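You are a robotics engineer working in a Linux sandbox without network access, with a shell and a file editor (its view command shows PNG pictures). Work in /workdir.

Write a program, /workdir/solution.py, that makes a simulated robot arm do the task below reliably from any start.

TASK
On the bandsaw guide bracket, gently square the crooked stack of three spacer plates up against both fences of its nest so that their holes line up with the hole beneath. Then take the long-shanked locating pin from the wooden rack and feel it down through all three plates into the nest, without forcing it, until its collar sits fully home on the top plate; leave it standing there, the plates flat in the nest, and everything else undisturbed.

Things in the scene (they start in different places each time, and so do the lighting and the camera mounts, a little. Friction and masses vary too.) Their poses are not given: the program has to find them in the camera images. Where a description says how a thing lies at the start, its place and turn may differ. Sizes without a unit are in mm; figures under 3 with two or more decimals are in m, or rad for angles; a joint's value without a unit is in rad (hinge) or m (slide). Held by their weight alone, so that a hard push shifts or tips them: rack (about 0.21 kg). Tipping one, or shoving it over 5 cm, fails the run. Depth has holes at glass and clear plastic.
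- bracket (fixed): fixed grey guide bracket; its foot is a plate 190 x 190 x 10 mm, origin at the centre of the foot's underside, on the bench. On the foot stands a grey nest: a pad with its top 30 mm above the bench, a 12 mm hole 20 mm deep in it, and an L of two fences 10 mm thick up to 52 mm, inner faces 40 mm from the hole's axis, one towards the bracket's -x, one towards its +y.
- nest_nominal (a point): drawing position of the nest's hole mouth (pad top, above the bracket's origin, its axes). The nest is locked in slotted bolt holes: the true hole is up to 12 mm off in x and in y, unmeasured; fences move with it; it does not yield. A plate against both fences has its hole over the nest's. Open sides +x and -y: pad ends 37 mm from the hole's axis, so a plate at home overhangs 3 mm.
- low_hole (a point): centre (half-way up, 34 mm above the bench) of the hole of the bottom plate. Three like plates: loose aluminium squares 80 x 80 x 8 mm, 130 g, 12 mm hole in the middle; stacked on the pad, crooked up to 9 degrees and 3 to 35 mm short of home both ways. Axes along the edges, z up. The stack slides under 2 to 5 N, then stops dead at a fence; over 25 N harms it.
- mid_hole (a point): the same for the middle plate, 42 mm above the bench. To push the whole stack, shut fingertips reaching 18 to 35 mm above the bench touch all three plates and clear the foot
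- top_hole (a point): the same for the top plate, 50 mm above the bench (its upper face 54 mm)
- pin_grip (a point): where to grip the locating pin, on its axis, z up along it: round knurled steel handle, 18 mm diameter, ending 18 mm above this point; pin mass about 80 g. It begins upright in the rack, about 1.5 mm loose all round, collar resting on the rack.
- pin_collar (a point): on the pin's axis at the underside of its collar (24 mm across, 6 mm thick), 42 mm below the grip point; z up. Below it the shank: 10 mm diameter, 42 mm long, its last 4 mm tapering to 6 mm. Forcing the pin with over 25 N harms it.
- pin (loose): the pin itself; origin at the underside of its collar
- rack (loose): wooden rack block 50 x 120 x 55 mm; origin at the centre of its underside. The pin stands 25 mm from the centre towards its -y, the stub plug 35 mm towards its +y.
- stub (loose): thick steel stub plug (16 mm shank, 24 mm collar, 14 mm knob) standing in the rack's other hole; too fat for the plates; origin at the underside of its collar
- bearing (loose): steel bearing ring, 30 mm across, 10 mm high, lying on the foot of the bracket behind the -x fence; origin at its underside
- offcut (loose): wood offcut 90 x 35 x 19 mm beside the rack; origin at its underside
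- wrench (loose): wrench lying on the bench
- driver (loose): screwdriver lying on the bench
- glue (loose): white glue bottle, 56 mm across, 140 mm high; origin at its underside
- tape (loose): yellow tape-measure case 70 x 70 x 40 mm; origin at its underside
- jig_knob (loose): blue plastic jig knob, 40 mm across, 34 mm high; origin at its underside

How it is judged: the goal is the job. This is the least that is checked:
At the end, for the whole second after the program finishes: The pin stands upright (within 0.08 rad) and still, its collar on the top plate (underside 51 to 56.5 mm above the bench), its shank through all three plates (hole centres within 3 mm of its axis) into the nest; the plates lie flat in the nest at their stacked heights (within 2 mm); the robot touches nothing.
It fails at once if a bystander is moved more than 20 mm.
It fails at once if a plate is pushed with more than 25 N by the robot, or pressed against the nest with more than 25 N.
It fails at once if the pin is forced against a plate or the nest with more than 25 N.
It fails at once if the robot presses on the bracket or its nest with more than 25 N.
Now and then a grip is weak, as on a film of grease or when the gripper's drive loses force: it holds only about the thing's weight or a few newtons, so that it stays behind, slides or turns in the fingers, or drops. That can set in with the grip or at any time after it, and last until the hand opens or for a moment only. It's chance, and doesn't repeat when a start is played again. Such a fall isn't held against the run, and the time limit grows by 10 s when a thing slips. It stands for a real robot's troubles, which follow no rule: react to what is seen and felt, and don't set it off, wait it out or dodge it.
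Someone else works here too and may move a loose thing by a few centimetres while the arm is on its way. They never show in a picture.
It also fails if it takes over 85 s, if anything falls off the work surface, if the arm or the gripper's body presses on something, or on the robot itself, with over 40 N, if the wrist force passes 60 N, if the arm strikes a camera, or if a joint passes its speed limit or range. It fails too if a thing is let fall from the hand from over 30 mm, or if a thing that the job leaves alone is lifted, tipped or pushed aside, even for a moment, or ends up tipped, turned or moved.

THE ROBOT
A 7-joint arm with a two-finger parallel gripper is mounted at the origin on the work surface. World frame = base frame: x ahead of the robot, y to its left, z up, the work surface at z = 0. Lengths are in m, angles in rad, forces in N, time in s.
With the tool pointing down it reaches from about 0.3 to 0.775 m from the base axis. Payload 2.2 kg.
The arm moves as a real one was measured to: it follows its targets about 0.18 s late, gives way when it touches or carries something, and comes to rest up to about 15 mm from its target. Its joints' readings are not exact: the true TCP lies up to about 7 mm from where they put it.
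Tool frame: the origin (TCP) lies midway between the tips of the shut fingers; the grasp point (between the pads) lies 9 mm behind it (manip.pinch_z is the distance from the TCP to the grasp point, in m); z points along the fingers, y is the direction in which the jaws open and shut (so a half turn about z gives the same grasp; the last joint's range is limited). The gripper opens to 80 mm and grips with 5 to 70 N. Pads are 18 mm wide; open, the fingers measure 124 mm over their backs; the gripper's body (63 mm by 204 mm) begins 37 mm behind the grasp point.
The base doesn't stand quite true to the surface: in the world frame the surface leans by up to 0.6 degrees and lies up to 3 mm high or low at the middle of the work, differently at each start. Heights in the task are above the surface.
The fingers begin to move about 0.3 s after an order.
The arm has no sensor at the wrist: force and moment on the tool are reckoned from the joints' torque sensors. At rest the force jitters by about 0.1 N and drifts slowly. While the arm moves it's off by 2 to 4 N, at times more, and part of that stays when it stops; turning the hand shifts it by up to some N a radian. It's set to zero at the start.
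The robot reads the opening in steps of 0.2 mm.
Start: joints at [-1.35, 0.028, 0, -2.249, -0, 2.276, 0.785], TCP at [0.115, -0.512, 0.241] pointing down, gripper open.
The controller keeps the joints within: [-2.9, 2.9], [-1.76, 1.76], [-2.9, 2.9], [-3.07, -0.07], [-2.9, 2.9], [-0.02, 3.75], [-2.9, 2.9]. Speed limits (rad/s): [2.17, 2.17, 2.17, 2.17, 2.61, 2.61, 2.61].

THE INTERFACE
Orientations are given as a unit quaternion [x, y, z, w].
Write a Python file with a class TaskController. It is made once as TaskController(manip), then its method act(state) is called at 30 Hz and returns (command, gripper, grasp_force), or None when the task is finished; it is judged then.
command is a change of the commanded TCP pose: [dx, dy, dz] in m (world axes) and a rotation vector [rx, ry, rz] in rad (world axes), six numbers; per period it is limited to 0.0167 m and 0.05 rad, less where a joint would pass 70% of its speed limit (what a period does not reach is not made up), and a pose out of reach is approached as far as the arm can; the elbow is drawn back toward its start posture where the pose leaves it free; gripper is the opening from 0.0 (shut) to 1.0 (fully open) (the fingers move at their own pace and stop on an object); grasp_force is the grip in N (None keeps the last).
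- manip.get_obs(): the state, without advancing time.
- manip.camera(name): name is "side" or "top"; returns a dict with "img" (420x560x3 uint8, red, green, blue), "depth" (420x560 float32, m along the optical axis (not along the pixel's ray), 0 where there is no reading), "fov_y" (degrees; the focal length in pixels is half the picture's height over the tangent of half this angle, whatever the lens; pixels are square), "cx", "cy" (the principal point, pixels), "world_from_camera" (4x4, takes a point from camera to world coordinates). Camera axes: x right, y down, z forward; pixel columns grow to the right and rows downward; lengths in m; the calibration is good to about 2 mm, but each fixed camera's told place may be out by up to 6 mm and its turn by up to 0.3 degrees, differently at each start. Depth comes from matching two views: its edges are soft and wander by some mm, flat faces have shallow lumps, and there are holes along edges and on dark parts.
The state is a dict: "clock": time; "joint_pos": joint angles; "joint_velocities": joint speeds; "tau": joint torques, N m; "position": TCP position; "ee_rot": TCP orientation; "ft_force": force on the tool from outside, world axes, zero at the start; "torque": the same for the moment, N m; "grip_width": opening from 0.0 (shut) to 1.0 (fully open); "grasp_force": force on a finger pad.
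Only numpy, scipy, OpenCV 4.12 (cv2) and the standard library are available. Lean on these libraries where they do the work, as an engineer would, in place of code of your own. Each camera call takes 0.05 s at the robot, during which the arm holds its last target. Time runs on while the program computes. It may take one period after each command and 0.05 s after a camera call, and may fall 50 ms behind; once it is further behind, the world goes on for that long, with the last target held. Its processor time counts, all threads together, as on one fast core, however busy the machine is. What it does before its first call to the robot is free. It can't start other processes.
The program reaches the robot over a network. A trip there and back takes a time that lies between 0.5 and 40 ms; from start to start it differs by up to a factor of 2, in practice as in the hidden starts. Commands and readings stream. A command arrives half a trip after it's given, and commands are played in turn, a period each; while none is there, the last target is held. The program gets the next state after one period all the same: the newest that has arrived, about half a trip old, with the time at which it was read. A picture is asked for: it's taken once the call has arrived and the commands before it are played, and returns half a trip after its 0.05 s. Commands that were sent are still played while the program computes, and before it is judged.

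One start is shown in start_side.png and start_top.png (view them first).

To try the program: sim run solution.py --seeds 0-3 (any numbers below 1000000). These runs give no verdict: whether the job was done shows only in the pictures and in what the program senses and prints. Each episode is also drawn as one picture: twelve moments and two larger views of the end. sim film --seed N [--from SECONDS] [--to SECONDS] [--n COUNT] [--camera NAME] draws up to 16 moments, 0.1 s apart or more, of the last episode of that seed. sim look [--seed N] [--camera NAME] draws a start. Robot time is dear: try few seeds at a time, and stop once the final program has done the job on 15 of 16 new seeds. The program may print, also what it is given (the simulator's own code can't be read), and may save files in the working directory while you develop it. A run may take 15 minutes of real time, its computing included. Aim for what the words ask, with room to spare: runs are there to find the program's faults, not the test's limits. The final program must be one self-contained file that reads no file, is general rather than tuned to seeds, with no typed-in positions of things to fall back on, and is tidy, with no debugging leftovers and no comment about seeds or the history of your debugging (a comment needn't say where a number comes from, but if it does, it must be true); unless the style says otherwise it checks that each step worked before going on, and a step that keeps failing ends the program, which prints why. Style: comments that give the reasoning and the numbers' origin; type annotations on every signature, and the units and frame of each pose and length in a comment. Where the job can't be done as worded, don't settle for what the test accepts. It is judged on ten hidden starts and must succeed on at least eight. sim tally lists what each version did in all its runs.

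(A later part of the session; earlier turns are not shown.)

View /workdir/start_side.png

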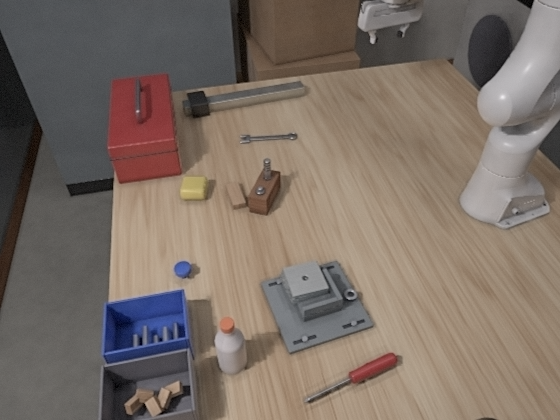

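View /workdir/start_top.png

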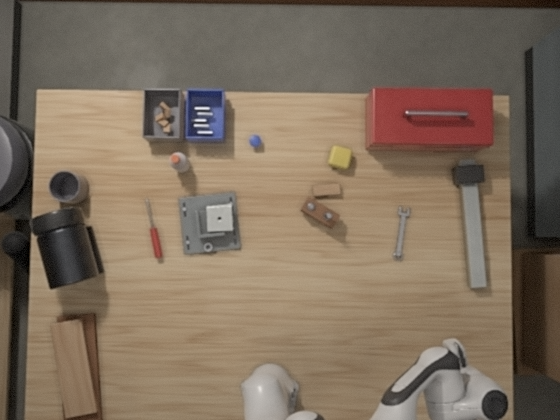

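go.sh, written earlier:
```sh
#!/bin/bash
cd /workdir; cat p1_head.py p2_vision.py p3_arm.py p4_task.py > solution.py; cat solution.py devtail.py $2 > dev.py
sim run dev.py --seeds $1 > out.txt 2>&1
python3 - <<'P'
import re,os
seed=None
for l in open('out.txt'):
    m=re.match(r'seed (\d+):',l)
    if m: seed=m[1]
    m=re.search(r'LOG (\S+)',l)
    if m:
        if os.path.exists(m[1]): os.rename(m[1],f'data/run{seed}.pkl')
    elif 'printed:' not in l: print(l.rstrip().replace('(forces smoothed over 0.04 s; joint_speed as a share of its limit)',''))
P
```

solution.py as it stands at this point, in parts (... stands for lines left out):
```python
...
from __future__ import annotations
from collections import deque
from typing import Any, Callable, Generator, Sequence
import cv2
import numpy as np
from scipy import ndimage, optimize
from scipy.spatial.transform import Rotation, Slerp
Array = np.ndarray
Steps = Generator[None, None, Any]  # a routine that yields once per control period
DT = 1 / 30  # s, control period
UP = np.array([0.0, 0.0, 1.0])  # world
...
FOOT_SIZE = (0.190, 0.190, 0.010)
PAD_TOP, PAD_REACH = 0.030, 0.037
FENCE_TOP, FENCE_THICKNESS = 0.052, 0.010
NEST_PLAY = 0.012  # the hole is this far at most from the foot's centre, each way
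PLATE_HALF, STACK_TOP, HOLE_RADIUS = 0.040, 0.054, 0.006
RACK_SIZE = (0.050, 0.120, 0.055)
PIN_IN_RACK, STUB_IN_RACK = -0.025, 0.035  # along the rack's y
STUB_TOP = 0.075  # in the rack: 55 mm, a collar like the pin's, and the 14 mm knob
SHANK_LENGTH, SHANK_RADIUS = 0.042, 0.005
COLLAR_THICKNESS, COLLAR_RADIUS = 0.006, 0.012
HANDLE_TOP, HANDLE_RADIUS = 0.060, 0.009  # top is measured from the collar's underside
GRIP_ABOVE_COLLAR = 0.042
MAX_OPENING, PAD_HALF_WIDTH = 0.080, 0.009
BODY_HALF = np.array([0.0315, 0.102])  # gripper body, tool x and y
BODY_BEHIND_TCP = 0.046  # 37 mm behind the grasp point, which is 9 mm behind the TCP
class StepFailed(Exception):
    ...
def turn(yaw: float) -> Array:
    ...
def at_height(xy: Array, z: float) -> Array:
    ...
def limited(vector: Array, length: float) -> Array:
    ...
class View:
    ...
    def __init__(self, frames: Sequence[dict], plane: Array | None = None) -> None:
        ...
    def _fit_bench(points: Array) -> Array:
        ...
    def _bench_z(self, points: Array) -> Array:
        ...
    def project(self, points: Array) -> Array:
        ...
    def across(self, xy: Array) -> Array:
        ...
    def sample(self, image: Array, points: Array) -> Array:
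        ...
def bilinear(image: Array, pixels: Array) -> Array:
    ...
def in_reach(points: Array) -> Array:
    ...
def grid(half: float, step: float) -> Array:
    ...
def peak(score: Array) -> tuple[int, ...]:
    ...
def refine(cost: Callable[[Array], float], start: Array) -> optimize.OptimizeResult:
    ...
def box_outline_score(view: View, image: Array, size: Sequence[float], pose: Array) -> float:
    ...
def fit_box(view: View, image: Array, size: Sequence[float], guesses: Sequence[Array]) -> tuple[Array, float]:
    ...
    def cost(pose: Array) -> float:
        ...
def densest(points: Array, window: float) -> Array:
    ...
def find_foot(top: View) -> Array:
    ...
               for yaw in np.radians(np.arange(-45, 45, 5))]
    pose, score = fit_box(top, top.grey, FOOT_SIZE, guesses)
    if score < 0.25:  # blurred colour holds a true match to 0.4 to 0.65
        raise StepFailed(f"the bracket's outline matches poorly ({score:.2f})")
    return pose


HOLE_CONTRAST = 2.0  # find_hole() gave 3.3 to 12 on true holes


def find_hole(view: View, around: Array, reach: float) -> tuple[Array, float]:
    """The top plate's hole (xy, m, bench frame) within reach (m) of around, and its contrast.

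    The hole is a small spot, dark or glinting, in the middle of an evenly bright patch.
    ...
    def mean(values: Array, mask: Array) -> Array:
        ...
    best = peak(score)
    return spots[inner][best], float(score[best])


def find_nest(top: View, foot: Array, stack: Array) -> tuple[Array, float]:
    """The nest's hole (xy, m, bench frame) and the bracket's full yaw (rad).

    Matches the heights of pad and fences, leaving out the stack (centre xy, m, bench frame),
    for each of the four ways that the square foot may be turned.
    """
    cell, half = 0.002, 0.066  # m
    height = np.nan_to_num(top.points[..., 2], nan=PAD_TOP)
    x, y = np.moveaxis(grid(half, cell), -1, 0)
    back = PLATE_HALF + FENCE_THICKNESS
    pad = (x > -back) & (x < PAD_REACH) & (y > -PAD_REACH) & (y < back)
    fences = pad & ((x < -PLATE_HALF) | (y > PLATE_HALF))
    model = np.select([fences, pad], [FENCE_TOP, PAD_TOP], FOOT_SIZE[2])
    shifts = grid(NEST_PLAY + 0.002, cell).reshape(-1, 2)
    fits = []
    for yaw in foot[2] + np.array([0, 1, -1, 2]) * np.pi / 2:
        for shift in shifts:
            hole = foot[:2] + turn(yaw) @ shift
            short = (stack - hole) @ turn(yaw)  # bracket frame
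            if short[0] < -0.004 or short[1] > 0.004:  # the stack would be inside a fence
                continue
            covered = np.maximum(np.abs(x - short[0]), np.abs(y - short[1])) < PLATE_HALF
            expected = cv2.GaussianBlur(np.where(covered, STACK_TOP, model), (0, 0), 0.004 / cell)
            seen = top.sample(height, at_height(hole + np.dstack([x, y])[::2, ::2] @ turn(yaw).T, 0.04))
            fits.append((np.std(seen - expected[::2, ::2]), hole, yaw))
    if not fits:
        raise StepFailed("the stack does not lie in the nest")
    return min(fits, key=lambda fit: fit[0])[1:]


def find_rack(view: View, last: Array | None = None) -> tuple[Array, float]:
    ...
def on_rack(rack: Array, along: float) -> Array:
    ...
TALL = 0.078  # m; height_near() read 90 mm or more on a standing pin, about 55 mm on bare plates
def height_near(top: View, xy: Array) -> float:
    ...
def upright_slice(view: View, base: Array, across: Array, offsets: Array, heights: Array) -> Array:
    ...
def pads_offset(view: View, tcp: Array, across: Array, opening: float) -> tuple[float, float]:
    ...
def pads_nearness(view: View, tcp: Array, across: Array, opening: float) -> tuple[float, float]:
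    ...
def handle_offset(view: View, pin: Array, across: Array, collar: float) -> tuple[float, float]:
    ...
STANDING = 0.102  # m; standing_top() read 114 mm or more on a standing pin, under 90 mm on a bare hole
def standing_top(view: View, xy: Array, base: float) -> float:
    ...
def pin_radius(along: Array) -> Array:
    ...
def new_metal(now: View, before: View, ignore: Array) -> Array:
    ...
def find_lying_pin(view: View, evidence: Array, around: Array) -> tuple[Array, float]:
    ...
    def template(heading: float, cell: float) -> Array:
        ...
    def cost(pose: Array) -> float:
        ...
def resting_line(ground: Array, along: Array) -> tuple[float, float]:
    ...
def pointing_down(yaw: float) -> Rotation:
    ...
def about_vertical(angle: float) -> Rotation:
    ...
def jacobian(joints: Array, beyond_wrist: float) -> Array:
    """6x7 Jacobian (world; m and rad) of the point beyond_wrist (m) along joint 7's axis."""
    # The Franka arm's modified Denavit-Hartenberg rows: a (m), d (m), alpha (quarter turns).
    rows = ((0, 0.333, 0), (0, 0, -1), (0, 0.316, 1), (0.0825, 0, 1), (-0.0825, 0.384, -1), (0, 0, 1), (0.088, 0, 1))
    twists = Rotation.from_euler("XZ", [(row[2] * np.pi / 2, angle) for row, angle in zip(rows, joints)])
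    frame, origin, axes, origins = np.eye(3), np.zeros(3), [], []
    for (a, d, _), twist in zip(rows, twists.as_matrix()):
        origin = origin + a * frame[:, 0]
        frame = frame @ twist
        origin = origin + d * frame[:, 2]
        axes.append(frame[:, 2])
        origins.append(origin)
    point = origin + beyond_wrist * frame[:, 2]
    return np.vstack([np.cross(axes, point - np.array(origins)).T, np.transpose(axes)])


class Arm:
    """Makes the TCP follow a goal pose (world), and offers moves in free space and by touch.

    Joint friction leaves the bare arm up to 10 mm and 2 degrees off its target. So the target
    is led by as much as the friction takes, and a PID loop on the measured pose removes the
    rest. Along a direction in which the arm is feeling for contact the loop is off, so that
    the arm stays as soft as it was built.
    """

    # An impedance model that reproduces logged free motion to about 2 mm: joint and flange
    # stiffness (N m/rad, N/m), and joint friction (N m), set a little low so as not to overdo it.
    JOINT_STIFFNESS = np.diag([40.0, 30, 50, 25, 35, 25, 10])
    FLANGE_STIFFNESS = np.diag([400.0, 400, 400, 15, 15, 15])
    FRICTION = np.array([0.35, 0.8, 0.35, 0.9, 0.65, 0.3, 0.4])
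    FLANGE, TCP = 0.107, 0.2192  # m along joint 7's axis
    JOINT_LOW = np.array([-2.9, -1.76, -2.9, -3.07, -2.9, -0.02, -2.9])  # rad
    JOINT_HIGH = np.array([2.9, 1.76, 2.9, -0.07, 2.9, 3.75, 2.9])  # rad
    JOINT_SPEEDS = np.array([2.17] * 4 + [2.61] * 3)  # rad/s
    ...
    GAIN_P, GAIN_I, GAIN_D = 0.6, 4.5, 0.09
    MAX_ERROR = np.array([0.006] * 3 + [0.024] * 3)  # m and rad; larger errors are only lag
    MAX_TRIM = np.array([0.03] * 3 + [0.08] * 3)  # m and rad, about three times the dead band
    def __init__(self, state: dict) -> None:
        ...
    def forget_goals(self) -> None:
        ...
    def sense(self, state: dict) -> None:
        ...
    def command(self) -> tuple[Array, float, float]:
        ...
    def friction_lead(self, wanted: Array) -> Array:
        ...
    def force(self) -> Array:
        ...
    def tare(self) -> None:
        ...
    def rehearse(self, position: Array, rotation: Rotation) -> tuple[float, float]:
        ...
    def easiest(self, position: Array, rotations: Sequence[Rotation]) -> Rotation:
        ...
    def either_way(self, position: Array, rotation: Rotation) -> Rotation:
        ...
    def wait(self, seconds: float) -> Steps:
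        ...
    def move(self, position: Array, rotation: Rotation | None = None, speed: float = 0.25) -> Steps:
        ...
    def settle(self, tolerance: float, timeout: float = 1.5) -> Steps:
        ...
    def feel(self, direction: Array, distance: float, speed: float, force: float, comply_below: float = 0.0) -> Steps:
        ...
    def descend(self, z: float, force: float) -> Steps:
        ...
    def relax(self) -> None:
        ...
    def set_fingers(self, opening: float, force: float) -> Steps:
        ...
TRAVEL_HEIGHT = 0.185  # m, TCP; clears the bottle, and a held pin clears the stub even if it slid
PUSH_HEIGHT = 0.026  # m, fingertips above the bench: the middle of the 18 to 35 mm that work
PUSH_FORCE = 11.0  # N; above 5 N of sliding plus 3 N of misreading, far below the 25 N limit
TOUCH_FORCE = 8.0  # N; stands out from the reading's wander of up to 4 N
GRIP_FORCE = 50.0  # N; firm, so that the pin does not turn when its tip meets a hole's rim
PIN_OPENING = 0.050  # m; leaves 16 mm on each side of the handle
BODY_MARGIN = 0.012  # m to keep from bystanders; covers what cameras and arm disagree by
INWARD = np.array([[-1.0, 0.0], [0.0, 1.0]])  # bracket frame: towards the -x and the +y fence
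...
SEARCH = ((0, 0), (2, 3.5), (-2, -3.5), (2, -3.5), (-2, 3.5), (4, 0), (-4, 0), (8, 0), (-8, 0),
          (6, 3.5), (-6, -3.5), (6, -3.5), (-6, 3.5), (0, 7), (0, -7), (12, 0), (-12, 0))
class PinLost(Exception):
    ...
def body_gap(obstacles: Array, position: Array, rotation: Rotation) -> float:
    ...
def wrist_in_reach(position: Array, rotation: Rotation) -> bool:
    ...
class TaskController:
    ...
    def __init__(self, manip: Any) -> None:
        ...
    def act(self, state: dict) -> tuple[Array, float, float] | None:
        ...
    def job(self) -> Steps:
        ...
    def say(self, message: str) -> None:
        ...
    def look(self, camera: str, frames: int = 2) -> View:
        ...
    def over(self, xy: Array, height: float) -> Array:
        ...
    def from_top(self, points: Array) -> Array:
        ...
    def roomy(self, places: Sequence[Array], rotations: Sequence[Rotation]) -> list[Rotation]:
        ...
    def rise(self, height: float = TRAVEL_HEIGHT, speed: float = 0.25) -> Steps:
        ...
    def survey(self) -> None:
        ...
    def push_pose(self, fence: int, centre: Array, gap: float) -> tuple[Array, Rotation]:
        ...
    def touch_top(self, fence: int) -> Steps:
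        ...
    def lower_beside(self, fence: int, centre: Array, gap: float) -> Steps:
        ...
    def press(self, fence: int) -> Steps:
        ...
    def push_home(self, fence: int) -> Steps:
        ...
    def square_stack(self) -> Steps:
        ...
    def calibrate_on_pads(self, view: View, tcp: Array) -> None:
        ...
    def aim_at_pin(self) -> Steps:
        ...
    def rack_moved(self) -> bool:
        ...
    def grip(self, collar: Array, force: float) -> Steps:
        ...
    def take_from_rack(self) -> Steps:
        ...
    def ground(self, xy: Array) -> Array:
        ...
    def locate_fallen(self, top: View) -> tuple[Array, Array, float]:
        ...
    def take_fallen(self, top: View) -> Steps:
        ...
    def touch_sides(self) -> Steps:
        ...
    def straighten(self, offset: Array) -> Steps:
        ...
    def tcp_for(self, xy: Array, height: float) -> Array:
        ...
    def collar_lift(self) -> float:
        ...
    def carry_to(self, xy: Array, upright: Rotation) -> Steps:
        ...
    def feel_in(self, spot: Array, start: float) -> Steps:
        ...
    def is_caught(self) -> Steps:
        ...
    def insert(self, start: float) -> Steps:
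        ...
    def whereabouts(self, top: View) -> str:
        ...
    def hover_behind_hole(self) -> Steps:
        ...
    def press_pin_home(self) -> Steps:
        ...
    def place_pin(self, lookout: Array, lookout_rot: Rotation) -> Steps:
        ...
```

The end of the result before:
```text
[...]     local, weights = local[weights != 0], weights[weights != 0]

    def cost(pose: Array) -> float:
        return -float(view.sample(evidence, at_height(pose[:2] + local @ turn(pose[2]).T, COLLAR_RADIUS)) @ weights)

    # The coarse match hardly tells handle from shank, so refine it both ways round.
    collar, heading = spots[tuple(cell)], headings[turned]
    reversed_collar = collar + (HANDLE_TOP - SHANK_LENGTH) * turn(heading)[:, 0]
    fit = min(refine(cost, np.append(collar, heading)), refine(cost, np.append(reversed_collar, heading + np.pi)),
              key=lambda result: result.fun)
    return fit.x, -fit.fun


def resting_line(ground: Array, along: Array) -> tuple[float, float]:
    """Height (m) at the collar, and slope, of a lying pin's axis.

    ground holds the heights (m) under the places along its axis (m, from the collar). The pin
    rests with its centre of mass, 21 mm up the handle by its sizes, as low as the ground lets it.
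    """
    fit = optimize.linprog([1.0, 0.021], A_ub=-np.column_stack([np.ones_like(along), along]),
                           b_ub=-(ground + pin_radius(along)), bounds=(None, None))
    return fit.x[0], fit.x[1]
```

```bash
cd /workdir && sed -n 305,425p p4_task.py; awk 'length>120{print FILENAME": "FNR": "length}' solution.py; cat go.sh
```

```bash
cd /workdir && sed -n 225,310p p4_task.py | head -5; python3 -m pyflakes solution.py 2>&1 | head; sim tally | tail -30
```

```text
        for _ in range(5):
            sight, hover = self.side_camera - pin, self.over(pin, height)
            yield from arm.move(hover, arm.either_way(hover, pointing_down(np.arctan2(sight[1], sight[0]))))
            yield from arm.settle(0.002 if height < TRAVEL_HEIGHT else 0.006)
            view = self.look("side", 3)
            tcp = np.array(self.manip.get_obs()["position"])
            self.rack, _ = find_rack(view, self.rack)
            seen = on_rack(self.rack, PIN_IN_RACK)
            self.say(f"DBG rack {self.rack*[1e3,1e3,57.3]} top {standing_top(view, seen, RACK_SIZE[2])*1e3:.0f}")
            if standing_top(view, seen, RACK_SIZE[2]) < STANDING:
                raise PinLost("the pin is not in the rack")
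            self.calibrate_on_pads(view, tcp)
            across = view.across(seen)
            handle, contrast = handle_offset(view, seen, across, RACK_SIZE[2])
            self.say(f"DBG handle {handle*1e3:.1f} {contrast:.2f}")
            pin = seen + self.side_shift + self.rack_shift + (handle * across if contrast > 0.1 else 0.0)
            if height < TRAVEL_HEIGHT and np.linalg.norm(pin - tcp[:2]) < 0.008:
                return pin
            height = RACK_SIZE[2] + HANDLE_TOP + 0.030  # pads and handle close but apart in the picture
        raise StepFailed("the pin's place in the pictures does not settle")

    def rack_moved(self) -> bool:
        """Whether the rack has been moved since it was last found. The hand may hide part of it."""
        view = self.look("side")
        try:
            pose, score = find_rack(view, self.rack)
        except StepFailed:
            return False
        stayed = box_outline_score(view, view.brown, RACK_SIZE, self.rack)
        return bool(np.linalg.norm(pose[:2] - self.rack[:2]) > 0.008 and score > 1.5 * stayed + 0.03)

    def grip(self, collar: Array, force: float) -> Steps:
        """Close with force (N) on the handle of the pin whose collar (m, world) is given."""
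        arm = self.arm
        yield from arm.set_fingers(0.0, force)
        self.say(f"DBG grip {arm.width*1e3:.1f} {arm.pad_force:.1f}")
        if not 0.015 < arm.width < 0.021:
            raise PinLost(f"the fingers closed to {arm.width * 1000:.0f} mm, not on the handle")
        self.collar = arm.rotation.inv().apply(collar - arm.position) * [1, 0, 1]  # the jaws centre it
        self.holding = True

    def take_from_rack(self) -> Steps:
        """Draw the pin out of the rack, centred in the hand."""
        arm = self.arm
        for _ in range(3):
            pin = yield from self.aim_at_pin()
            collar = self.over(pin, RACK_SIZE[2])
            tcp = collar + (GRIP_ABOVE_COLLAR - self.manip.pinch_z) * UP
            # A quarter turn puts the jaws along the line of sight, where the camera is less sure
            # and their closing centres the pin instead. It is varied only to make room.
            turns = [about_vertical(np.pi / 2 + extra) * arm.goal_rot for extra in (0.0, 0.3, -0.3, 0.6, -0.6)]
            yield from arm.move(collar + (HANDLE_TOP + 0.016) * UP, arm.either_way(tcp, self.roomy([tcp], turns)[0]))
            yield from arm.settle(0.002)
            if not self.rack_moved() and (yield from arm.descend(tcp[2], TOUCH_FORCE)) and not self.rack_moved():
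                yield from arm.settle(0.0012, 0.6)
                yield from self.grip(collar, GRIP_FORCE)
                yield from self.rise(speed=0.06)  # slowly enough to stay in line with the rack's hole
                return
            self.say("the pin is not between the fingers as planned; looking again")
            yield from self.rise()
        raise StepFailed("cannot get the fingers round the pin")

    # -- taking a pin that has fallen

    def ground(self, xy: Array) -> Array:
        """Height (m) of the bench or the bracket's foot at places xy (m, world)."""
        local = (xy - self.top_shift - self.foot[:2]) @ turn(self.yaw)
        return np.where(np.abs(local).max(axis=-1) < FOOT_SIZE[0] / 2, FOOT_SIZE[2], 0.0)

    def locate_fallen(self, top: View) -> tuple[Array, Array, float]:
        """The fallen pin's collar (m, world), the unit vector up its handle, and the height (m) under that."""
        # The pushed stack has changed the picture too: leave out where it was and is, with the fences.
        square = grid(0.05, 0.05).reshape(-1, 2) @ self.inward - self.top_shift
        pushed = at_height(np.vstack([self.stack + square, self.hole + square]), STACK_TOP)
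        pose, score = find_lying_pin(top, new_metal(top, self.first_top, pushed), (self.hole + self.rack[:2]) / 2)
        self.say(f"DBG lying {pose} {score:.2f}")
        if score < 0.2:  # lying pins scored about 0.4 and over, a scene without one under 0.1
            raise StepFailed("the pin is nowhere to be seen")
        heading, xy = turn(pose[2])[:, 0], pose[:2] + self.top_shift
        along = np.arange(-SHANK_LENGTH + 0.001, HANDLE_TOP, 0.002)
        ground = self.ground(xy + along[:, None] * heading)
        height, slope = resting_line(ground, along)
        axis = np.append(heading, slope)
        return self.over(xy, height), axis / np.linalg.norm(axis), float(np.interp(GRIP_ABOVE_COLLAR, along, ground))

    def take_fallen(self, top: View) -> Steps:
        """Pick the lying pin up; return the hand's orientation (world) that holds it upright.

        The hand leans towards the handle's end, so that it need not lie flat to stand the pin up.
        """
        arm = self.arm
        collar, axis, ground = self.locate_fallen(top)
        heading = np.arctan2(axis[1], axis[0])
        hinge = at_height(turn(heading)[:, 1], 0.0)  # horizontal, square to the pin
        nearby = self.from_top(top.points[(top.points[..., 2] > ground + 0.018) & (top.points[..., 2] < 0.3)])
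        nearby = nearby[(np.abs((nearby - collar) @ hinge) > 0.018) | (np.abs((nearby - collar) @ axis - 0.009) > 0.06)]
        options = []
        # At 35 degrees the body's lower edge is still 12 mm above the grasp point.
        for lean in np.radians([35, 25, 15, 5]):
            rotation = Rotation.from_rotvec(lean * hinge) * pointing_down(heading)
            for along in (GRIP_ABOVE_COLLAR, 0.028):
                tcp = collar + along * axis + rotation.apply([0.0, 0.0, self.manip.pinch_z])
                tcp[2] = self.over(tcp[:2], ground + PAD_HALF_WIDTH * np.sin(lean))[2]  # a fingertip's corner touches
                if wrist_in_reach(tcp, rotation):
                    options.append((min(body_gap(nearby, tcp, rotation), 0.006), tcp, rotation))
        gap, tcp, rotation = max(options, key=lambda option: option[0], default=(-1.0, None, None))
        self.say(f"DBG options {[round(o[0]*1e3) for o in options]} ground {ground} axis {axis}")
        if gap < -0.003:
            raise StepFailed("the pin lies where the hand has no room or reach to pick it up")

        arm.opening = 0.040
        hover = self.over(tcp[:2], TRAVEL_HEIGHT)
        yield from arm.move(hover, arm.either_way(hover, rotation), 0.28)
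        yield from arm.move(tcp + 0.035 * UP)
        yield from arm.settle(0.003)
        # Go down until the fingertips touch: the handle's axis is only 10 mm above the ground.
        yield from arm.descend(tcp[2] - 0.012, TOUCH_FORCE - 1)
        self.say(f"DBG touched {(arm.goal[2] - 0.002 - tcp[2])*1e3:.1f}")
        fingers = self.ground(tcp[:2] + np.outer([0.034, -0.034], hinge[:2]))  # under their backs
        if fingers.max() > ground and arm.goal[2] > tcp[2] + 0.007:
            # One finger stands on the foot's edge: roll the pin away from it between the jaws.
solution.py: 1240: 121
#!/bin/bash
cd /workdir; cat p1_head.py p2_vision.py p3_arm.py p4_task.py > full.py; grep -v DBG full.py > solution.py; cat full.py devtail.py $2 > dev.py
sim run dev.py --seeds $1 > out.txt 2>&1
python3 - <<'P'
import re,os
seed=None
for l in open('out.txt'):
    m=re.match(r'seed (\d+):',l)
    if m: seed=m[1]
    m=re.search(r'LOG (\S+)',l)
    if m:
        if os.path.exists(m[1]): os.rename(m[1],f'data/run{seed}.pkl')
    elif 'printed:' not in l: print(l.rstrip().replace('(forces smoothed over 0.04 s; joint_speed as a share of its limit)',''))
P
```

```text
        raise StepFailed("cannot get the fingers down beside the stack")

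    def press(self, fence: int) -> Steps:
        """Push until the stack stops dead; return its centre along the push (m, world)."""
        arm, inward = self.arm, at_height(self.inward[fence], 0.0)
versions 1-5: 16 runs
version 6, dev.py: 4 runs, on seeds 0,3-4,133; peak wrist force 11 N, highest fall 36 mm, largest shift of a thing to be left alone 3 mm
version 7, dev.py: 4 runs, on seeds 3-4,6-7; peak wrist force 11 N, highest fall 0 mm, largest shift of a thing to be left alone 2 mm
version 8, dev.py: 6 runs, on seeds 10-15; peak wrist force 2 N, highest fall 88 mm, largest shift of a thing to be left alone 4 mm
version 9, dev.py: 3 runs, on seeds 11,13-14; peak wrist force 11 N, highest fall 77 mm, largest shift of a thing to be left alone 7 mm
version 10, dev.py: 3 runs, on seeds 10-12; peak wrist force 12 N, highest fall 86 mm, largest shift of a thing to be left alone 2 mm
version 11, dev.py: 4 runs, on seeds 20-21,126,139; peak wrist force 13 N, highest fall 0 mm, largest shift of a thing to be left alone 8 mm
version 12, dev.py: 3 runs, on seeds 10,12,16; peak wrist force 12 N, highest fall 75 mm, largest shift of a thing to be left alone 2 mm
version 13, dev.py: 4 runs, on seeds 22-25; peak wrist force 12 N, highest fall 0 mm, largest shift of a thing to be left alone 1 mm
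version 14, dev.py: 32 runs, on seeds 100-131; peak wrist force 0 N, highest fall 0 mm, largest shift of a thing to be left alone 0 mm
version 15, dev.py: 1 runs, on seeds 26; peak wrist force 11 N, highest fall 0 mm, largest shift of a thing to be left alone 0 mm
version 16, dev.py: 16 runs, on seeds 108-123; peak wrist force 0 N, highest fall 0 mm, largest shift of a thing to be left alone 0 mm
version 17, dev.py: 1 runs, on seeds 16; peak wrist force 12 N, highest fall 34 mm, largest shift of a thing to be left alone 0 mm
The program as it stands hasn't run.
```

```bash
cd /workdir && sed -n 262,307p p4_task.py; sed -n 1240p solution.py
```

```text
            felt = yield from self.push_home(first)
            yield from self.rise()
            yield from self.arm.wait(0.3)
            seen, contrast = find_hole(self.look("side"), felt - self.side_shift, 0.022)
            seen = seen + self.side_shift if contrast >= HOLE_CONTRAST else felt
            self.say(f"DBG hole contrast {contrast:.1f} miss {self.inward @ (self.hole - seen)*1e3} change {(felt - seen)*1e3}")
            # Depth places the fences to about 10 mm only, so this catches just a stack stuck far short.
            if np.max(self.inward @ (self.hole - seen)) < 0.018:
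                self.side_shift, self.top_shift = self.side_shift + felt - seen, self.top_shift + felt - seen
                self.hole = felt
                self.say(f"stack squared; hole felt at {felt.round(4)}")
                return
            self.say("the stack stopped short of the nest's corner; pushing again")
            self.stack = seen
        raise StepFailed("the stack sticks short of the nest's corner")

    # -- taking the pin from the rack

    def calibrate_on_pads(self, view: View, tcp: Array) -> None:
        """Correct rack_shift by where the side camera sees the open pads, the TCP (m, world) given."""
        tcp_seen = tcp - at_height(self.side_shift + self.rack_shift, self.over(tcp[:2], 0.0)[2])  # bench frame
        across = view.across(tcp_seen[:2])
        towards_camera = turn(-np.pi / 2) @ across
        # The limits on contrast are about half the weakest that true finds have shown.
        aside, contrast = pads_offset(view, tcp_seen, across, self.arm.width)
        if contrast < 0.2:
            return
        self.rack_shift = self.rack_shift - aside * across
        nearer, contrast = pads_nearness(view, tcp_seen + at_height(aside * across, 0.0), across, self.arm.width)
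        self.say(f"DBG pads {aside*1e3:.1f} near {nearer*1e3:.1f} {contrast:.2f}")
        if contrast > 0.3 and abs(nearer) < 0.009:  # further off, it is an edge in the background
            # Not in full, since an error in height reads just the same.
            self.rack_shift = self.rack_shift - 0.7 * nearer * towards_camera

    def aim_at_pin(self) -> Steps:
        """Hover over the pin in the rack, tool x towards the camera; return its place (xy, m, world).

        Pin and pads are measured in one picture, so that the errors of camera and arm cancel.
        The rack is looked for afresh each time: it may be moved.
        """
        arm = self.arm
        pin, height = on_rack(self.rack, PIN_IN_RACK) + self.side_shift + self.rack_shift, TRAVEL_HEIGHT
        arm.opening = PIN_OPENING
        for _ in range(5):
            sight, hover = self.side_camera - pin, self.over(pin, height)
            yield from arm.move(hover, arm.either_way(hover, pointing_down(np.arctan2(sight[1], sight[0]))))
        yield from arm.move(place, arm.easiest(place, self.roomy([self.over(self.hole, STACK_TOP + HANDLE_TOP)], turns)))
```

```bash
cd /workdir && python3 - <<'P'
def rep(f,a,b):
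    s=open(f).read(); assert s.count(a)==1,(f,a); open(f,'w').write(s.replace(a,b))
rep('p4_task.py','''        yield from arm.move(place, arm.easiest(place, self.roomy([self.over(self.hole, STACK_TOP + HANDLE_TOP)], turns)))
''','''        turns = self.roomy([self.over(self.hole, STACK_TOP + HANDLE_TOP)], turns)  # in case the pin needs pressing
        yield from arm.move(place, arm.easiest(place, turns))
''')
rep('p4_task.py','''            pin = seen + self.side_shift + self.rack_shift + (handle * across if contrast > 0.1 else 0.0)
''','''            # A handle whose edges differ from the background by under 10 % is not trusted.
            pin = seen + self.side_shift + self.rack_shift + (handle * across if contrast > 0.1 else 0.0)
''')
rep('p2_vision.py','gave 3.3 to 12 on true holes','gave about 3 or more on true holes')
rep('p2_vision.py','''    Matches the heights of pad and fences, leaving out the stack (centre xy, m, bench frame),
    for each of the four ways that the square foot may be turned.''','''    Matches the heights of pad, fences and stack (centre xy, m, bench frame) to the depth,
    for each of the four ways that the square foot may be turned.''')
rep('p3_arm.py','''    # An impedance model that reproduces logged free motion to about 2 mm: joint and flange
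    # stiffness (N m/rad, N/m), and joint friction (N m), set a little low so as not to overdo it.''','''    # An impedance model that reproduces logged free motion to about 2 mm: joint and flange
    # stiffness (N m/rad, N/m), and joint friction (N m), roughly as fitted to those logs.''')
P
cat p1_head.py p2_vision.py p3_arm.py p4_task.py | grep -v DBG > solution.py
python3 -m py_compile solution.py; awk 'length>120{print FNR}' solution.py
python3 - <<'P'
import ast,re
src=open('/workdir/solution.py').read(); t=ast.parse(src)
for n in ast.walk(t):
    if isinstance(n,ast.FunctionDef):
        if n.returns is None or any(a.annotation is None and a.arg!='self' for a in n.args.args): print('annot',n.name)
        if len(re.findall(r'\b'+n.name+r'\b',src))<2: print('unused fn',n.name)
        st={x.id for x in ast.walk(n) if isinstance(x,ast.Name) and isinstance(x.ctx,ast.Store)}|{a.arg for a in n.args.args}
        ld={x.id for x in ast.walk(n) if isinstance(x,ast.Name) and isinstance(x.ctx,ast.Load)}
        if st-ld-{'_','self'}: print('unused var',n.name,st-ld)
for c in set(re.findall(r'\b[A-Z][A-Z_]{2,}\b',src)):
    if len(re.findall(r'\b'+c+r'\b',src))<2: print('const',c)
for a in set(re.findall(r'self\.(\w+)',src)):
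    if len(re.findall(r'\.'+a+r'\b',src))<2 and 'def '+a not in src and not a.isupper(): print('attr',a)
P
grep -n -i "seed\|debug" solution.py; time sim run solution.py --seeds 200-203
```

```text
unused fn act
const PID
seed 200: ran (60.33 s, 0.12 s of it while the program computed)
  peaks (forces smoothed over 0.04 s; joint_speed as a share of its limit): {'wrist_N': 10.99, 'joint_speed': 0.49}
  printed:
      0.0 s  nest at [0.439 0.111], turned -15 deg; stack [30. 23.] mm short
     27.2 s  stack squared; hole felt at [0.4499 0.1002]
     36.0 s  the pin slipped out of the fingers
     39.0 s  the pin is in the rack
     58.9 s  done: the pin is home
seed 201: ran (48.4 s, 0.16 s of it while the program computed)
  peaks (forces smoothed over 0.04 s; joint_speed as a share of its limit): {'wrist_N': 11.68, 'joint_speed': 0.49}
  printed:
      0.0 s  nest at [0.49  0.277], turned 4 deg; stack [ 4. 21.] mm short
     26.8 s  stack squared; hole felt at [0.492  0.2675]
     47.0 s  done: the pin is home
seed 202: ran (49.22 s, 0.14 s of it while the program computed)
  peaks (forces smoothed over 0.04 s; joint_speed as a share of its limit): {'wrist_N': 9.87, 'joint_speed': 0.5}
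  printed:
      0.0 s  nest at [0.477 0.206], turned 9 deg; stack [18. 23.] mm short
     27.2 s  stack squared; hole felt at [0.4829 0.1939]
     47.8 s  done: the pin is home
seed 203: ran (47.56 s, 0.13 s of it while the program computed)
  peaks (forces smoothed over 0.04 s; joint_speed as a share of its limit): {'wrist_N': 11.29, 'joint_speed': 0.51}
  printed:
      0.0 s  nest at [0.521 0.224], turned -12 deg; stack [23. 30.] mm short
     26.9 s  stack squared; hole felt at [0.5291 0.2089]
     46.1 s  done: the pin is home
seed 200 drawn, picture: /workdir/pics/film_101_200.png
seed 201 drawn, picture: /workdir/pics/film_101_201.png
seed 202 drawn, picture: /workdir/pics/film_101_202.png
seed 203 drawn, picture: /workdir/pics/film_101_203.png
4 run

real	2m34.747s
user	0m0.033s
sys	0m0.005s
```

View /workdir/pics/film_101_200.png

View /workdir/pics/film_101_201.png

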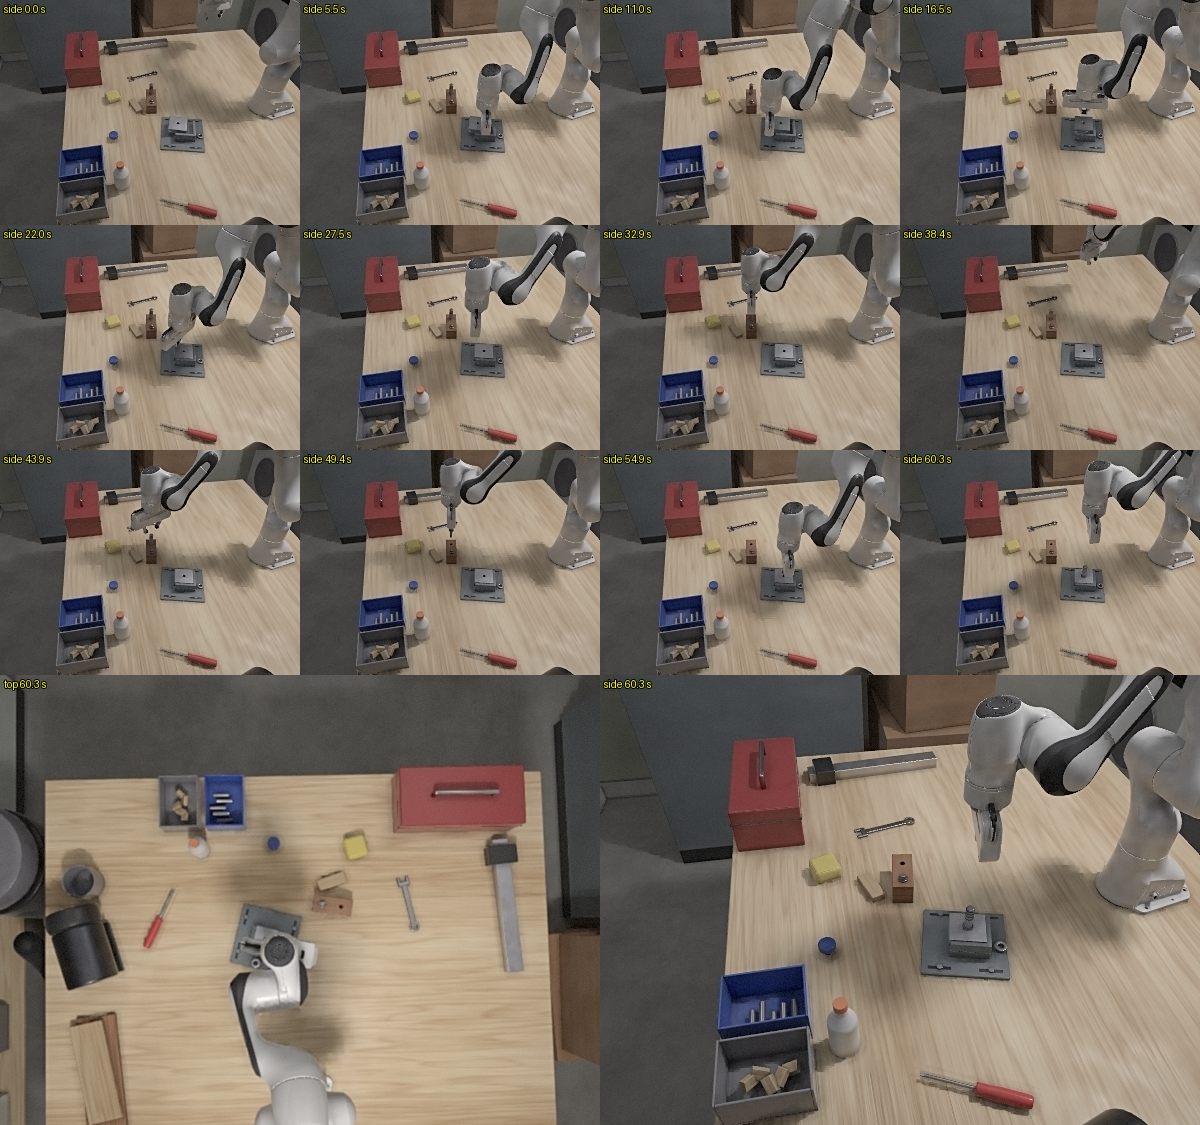

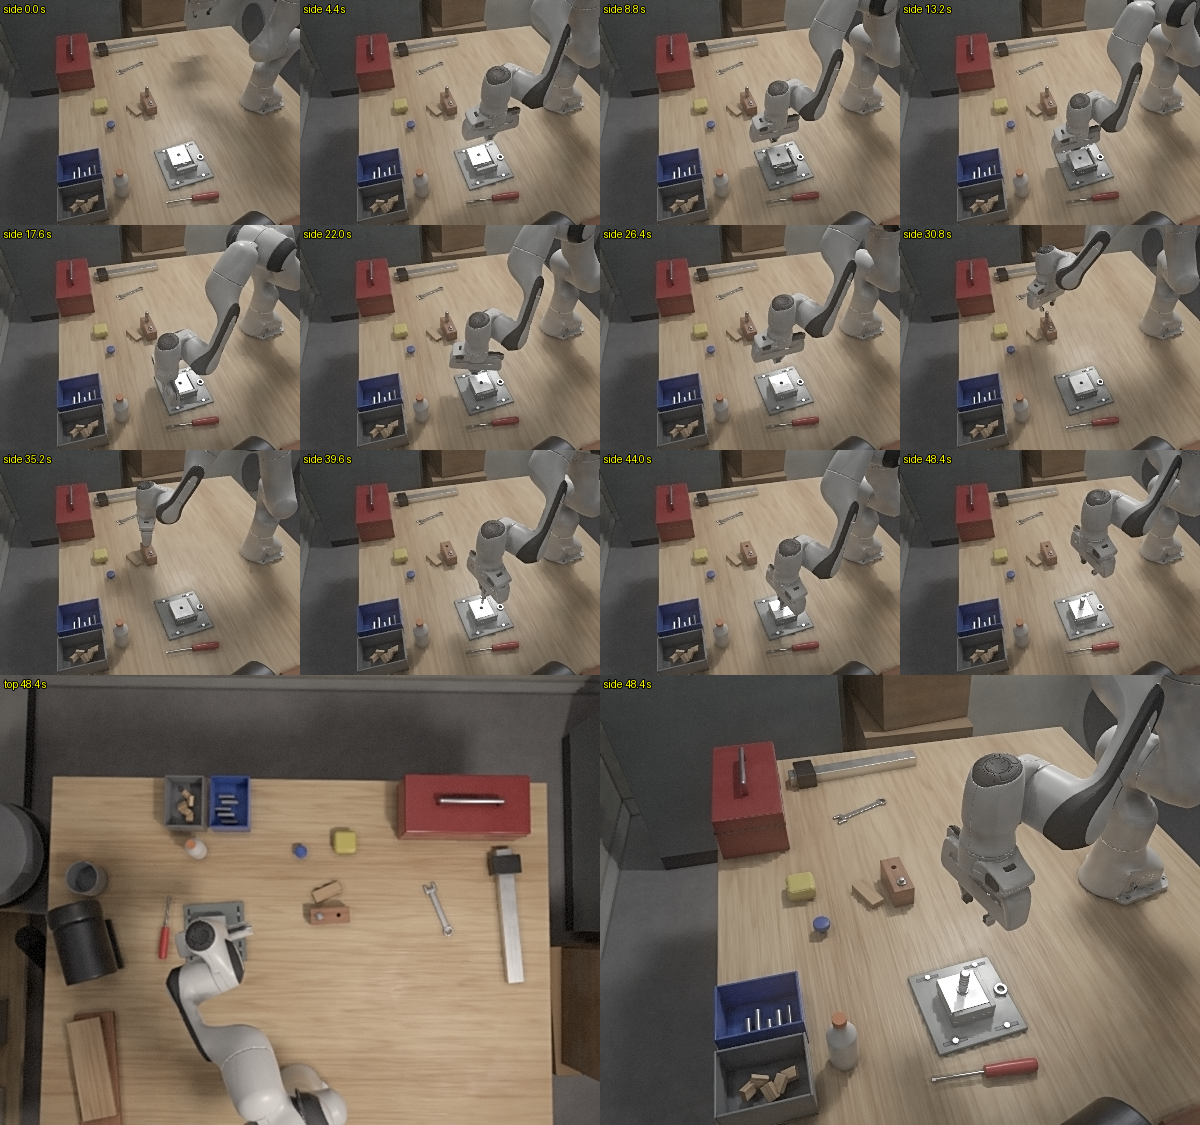

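```bash
cd /workdir && sim run solution.py --seeds 204-207 | grep -v "printed:" | sed 's/(forces smoothed.*limit)//'; sim tally | tail -3
```

```text
seed 204: ran (53.02 s, 0.15 s of it while the program computed)
  peaks : {'wrist_N': 9.26, 'joint_speed': 0.51}
      0.0 s  nest at [0.575 0.28 ], turned -13 deg; stack [14. 31.] mm short
     30.4 s  stack squared; hole felt at [0.5787 0.2755]
     51.6 s  done: the pin is home
seed 205: ran (51.6 s, 0.17 s of it while the program computed)
  peaks : {'wrist_N': 10.49, 'joint_speed': 0.51}
      0.0 s  nest at [0.61  0.233], turned -14 deg; stack [23. 10.] mm short
     28.2 s  stack squared; hole felt at [0.6125 0.2275]
     50.1 s  done: the pin is home
seed 206: ran (47.48 s, 0.17 s of it while the program computed)
  peaks : {'wrist_N': 10.12, 'joint_speed': 0.5}
      0.0 s  nest at [0.617 0.045], turned -8 deg; stack [11. 17.] mm short
     26.3 s  stack squared; hole felt at [0.6218 0.0387]
     46.0 s  done: the pin is home
seed 207: ran (48.81 s, 0.14 s of it while the program computed)
  peaks : {'wrist_N': 10.05, 'joint_speed': 0.49}
      0.0 s  nest at [0.5   0.238], turned 3 deg; stack [20. 35.] mm short
     27.8 s  stack squared; hole felt at [0.5086 0.2316]
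     47.4 s  done: the pin is home
seed 204 drawn, picture: /workdir/pics/film_105_204.png
seed 205 drawn, picture: /workdir/pics/film_105_205.png
seed 206 drawn, picture: /workdir/pics/film_105_206.png
seed 207 drawn, picture: /workdir/pics/film_105_207.png
4 run
version 16, dev.py: 16 runs, on seeds 108-123; peak wrist force 0 N, highest fall 0 mm, largest shift of a thing to be left alone 0 mm
version 17, dev.py: 1 runs, on seeds 16; peak wrist force 12 N, highest fall 34 mm, largest shift of a thing to be left alone 0 mm
version 18, solution.py as it stands: 8 runs, on seeds 200-207; peak wrist force 12 N, highest fall 0 mm, largest shift of a thing to be left alone 2 mm
```

```bash
cd /workdir && sim run solution.py --seeds 208-211 | grep -v "printed:" | sed 's/(forces smoothed.*limit)//'; sim tally | tail -1
```

```text
seed 208: ran (49.98 s, 0.17 s of it while the program computed)
  peaks : {'wrist_N': 10.03, 'joint_speed': 0.5}
      0.0 s  nest at [0.632 0.13 ], turned 2 deg; stack [16. 14.] mm short
     27.4 s  stack squared; hole felt at [0.6356 0.1267]
     48.5 s  done: the pin is home
seed 209: ran (49.64 s, 0.18 s of it while the program computed)
  peaks : {'wrist_N': 10.97, 'joint_speed': 0.51}
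      0.0 s  nest at [ 0.463 -0.146], turned -23 deg; stack [15. 18.] mm short
     26.5 s  stack squared; hole felt at [ 0.4657 -0.1505]
     48.2 s  done: the pin is home
seed 210: ran (72.53 s, 0.15 s of it while the program computed)
  peaks : {'wrist_N': 9.42, 'joint_speed': 0.53}
      0.0 s  nest at [ 0.375 -0.263], turned 5 deg; stack [35. 17.] mm short
     27.0 s  stack squared; hole felt at [ 0.3869 -0.2642]
     29.6 s  the pin is not in the rack
     35.2 s  the pin is in the rack
     42.2 s  the pin is not in the rack
     48.2 s  the pin is in the rack
     54.4 s  the pin is not in the rack
     60.4 s  the pin is in the rack
     65.2 s  the pin is not in the rack
     71.0 s  the pin is in the rack
     71.0 s  giving up: the pin keeps getting away
seed 211: ran (62.9 s, 0.15 s of it while the program computed)
  peaks : {'wrist_N': 10.83, 'joint_speed': 0.53}
      0.0 s  nest at [0.501 0.122], turned 6 deg; stack [29. 21.] mm short
     27.4 s  stack squared; hole felt at [0.5162 0.1176]
     37.0 s  the pin slipped out of the fingers
     40.3 s  the pin is in the rack
     61.5 s  done: the pin is home
seed 208 drawn, picture: /workdir/pics/film_109_208.png
seed 209 drawn, picture: /workdir/pics/film_109_209.png
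seed 210 drawn, picture: /workdir/pics/film_109_210.png
seed 211 drawn, picture: /workdir/pics/film_109_211.png
4 run
version 18, solution.py as it stands: 12 runs, on seeds 200-211; peak wrist force 12 N, highest fall 0 mm, largest shift of a thing to be left alone 4 mm
```

View /workdir/pics/film_109_210.png

```bash
cd /workdir && cat devtail.py crops.py; ls data | head -100
```

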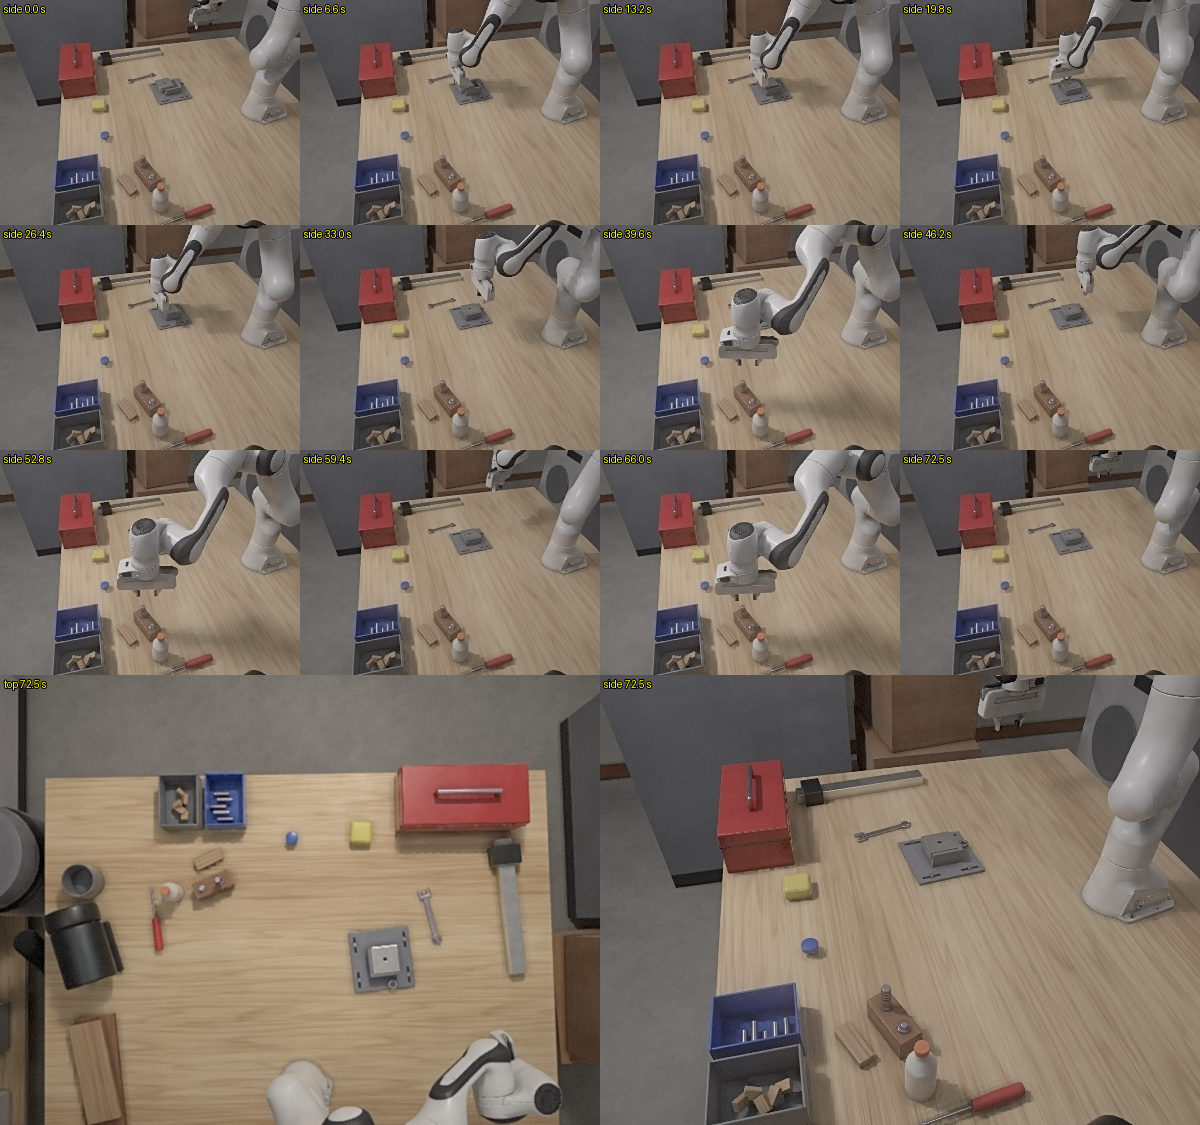

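```text


import pickle, time
_Base = TaskController
class TaskController(_Base):
    def __init__(s, m):
        super().__init__(m); s.L=[]; s.P=[]; s.M=[]; s.fn='data/r_%d.pkl'%time.time_ns()
        outer=s
        class W:
            pinch_z=m.pinch_z
            def get_obs(w): return m.get_obs()
            def camera(w,n):
                f=m.camera(n); outer.P.append((len(outer.L),n,f)); return f
        s.manip=W(); print('LOG',s.fn)
        np.set_printoptions(precision=3,suppress=True)
    def __del__(s):
        pass
    def dump(s): pickle.dump((s.L,s.P),open(s.fn,'wb'))
    def act(s,st):
        try: r=super().act(st)
        except Exception: s.dump(); raise
        a=s.arm; s.L.append(dict(st,goal=a.goal.copy(),grot=a.goal_rot.as_quat(),sent=a.sent.copy(),F=a.force,op=a.opening))
        if r is None or (len(s.L)%150==0): 
            if r is None: s.dump()
            else: pickle.dump((s.L,[]),open(s.fn,'wb'))
        return r
exec(open('p1_head.py').read()+open('p2_vision.py').read())
import pickle,sys
def looks(seed):
    L,P=pickle.load(open(f'data/run{seed}.pkl','rb')); G={}
    for k,n,f in P: G.setdefault((k,n),[]).append(f)
    return L,[(L[min(k,len(L)-1)],n,f) for (k,n),f in G.items()]
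if __name__=='__main__':
  rows=[]
  for seed in sys.argv[1:]:
    L,G=looks(seed); ims=[]
    for st,n,f in G[2:]:
        v=View(f,np.zeros(3)); p=st['position'].copy(); p[2]=.085; u,w=v.project(p)
        im=cv2.getRectSubPix(np.mean([x['img'] for x in f],0).astype('u1')[...,::-1].copy(),(90,100),(u,w)); im=cv2.resize(im,None,fx=3,fy=3,interpolation=cv2.INTER_CUBIC)
        cv2.putText(im,f"{seed} {st['clock']:.1f}",(3,14),0,.5,(0,255,255)); ims.append(im)
    while len(ims)%7: ims.append(ims[0]*0)
    rows+=[np.hstack(ims[k:k+7]) for k in range(0,len(ims),7)]
  cv2.imwrite('pics/z.png',np.vstack(rows))
dyn.pkl
run0.pkl
run1.pkl
run10.pkl
run11.pkl
run12.pkl
run126.pkl
run13.pkl
run133.pkl
run139.pkl
run14.pkl
run15.pkl
run16.pkl
run2.pkl
run20.pkl
run21.pkl
run22.pkl
run23.pkl
run24.pkl
run25.pkl
run26.pkl
run3.pkl
run4.pkl
run5.pkl
run6.pkl
run7.pkl
s0.pkl
s1.pkl
s2.pkl
s3.pkl
s4.pkl
s5.pkl
s6.pkl
s7.pkl
```

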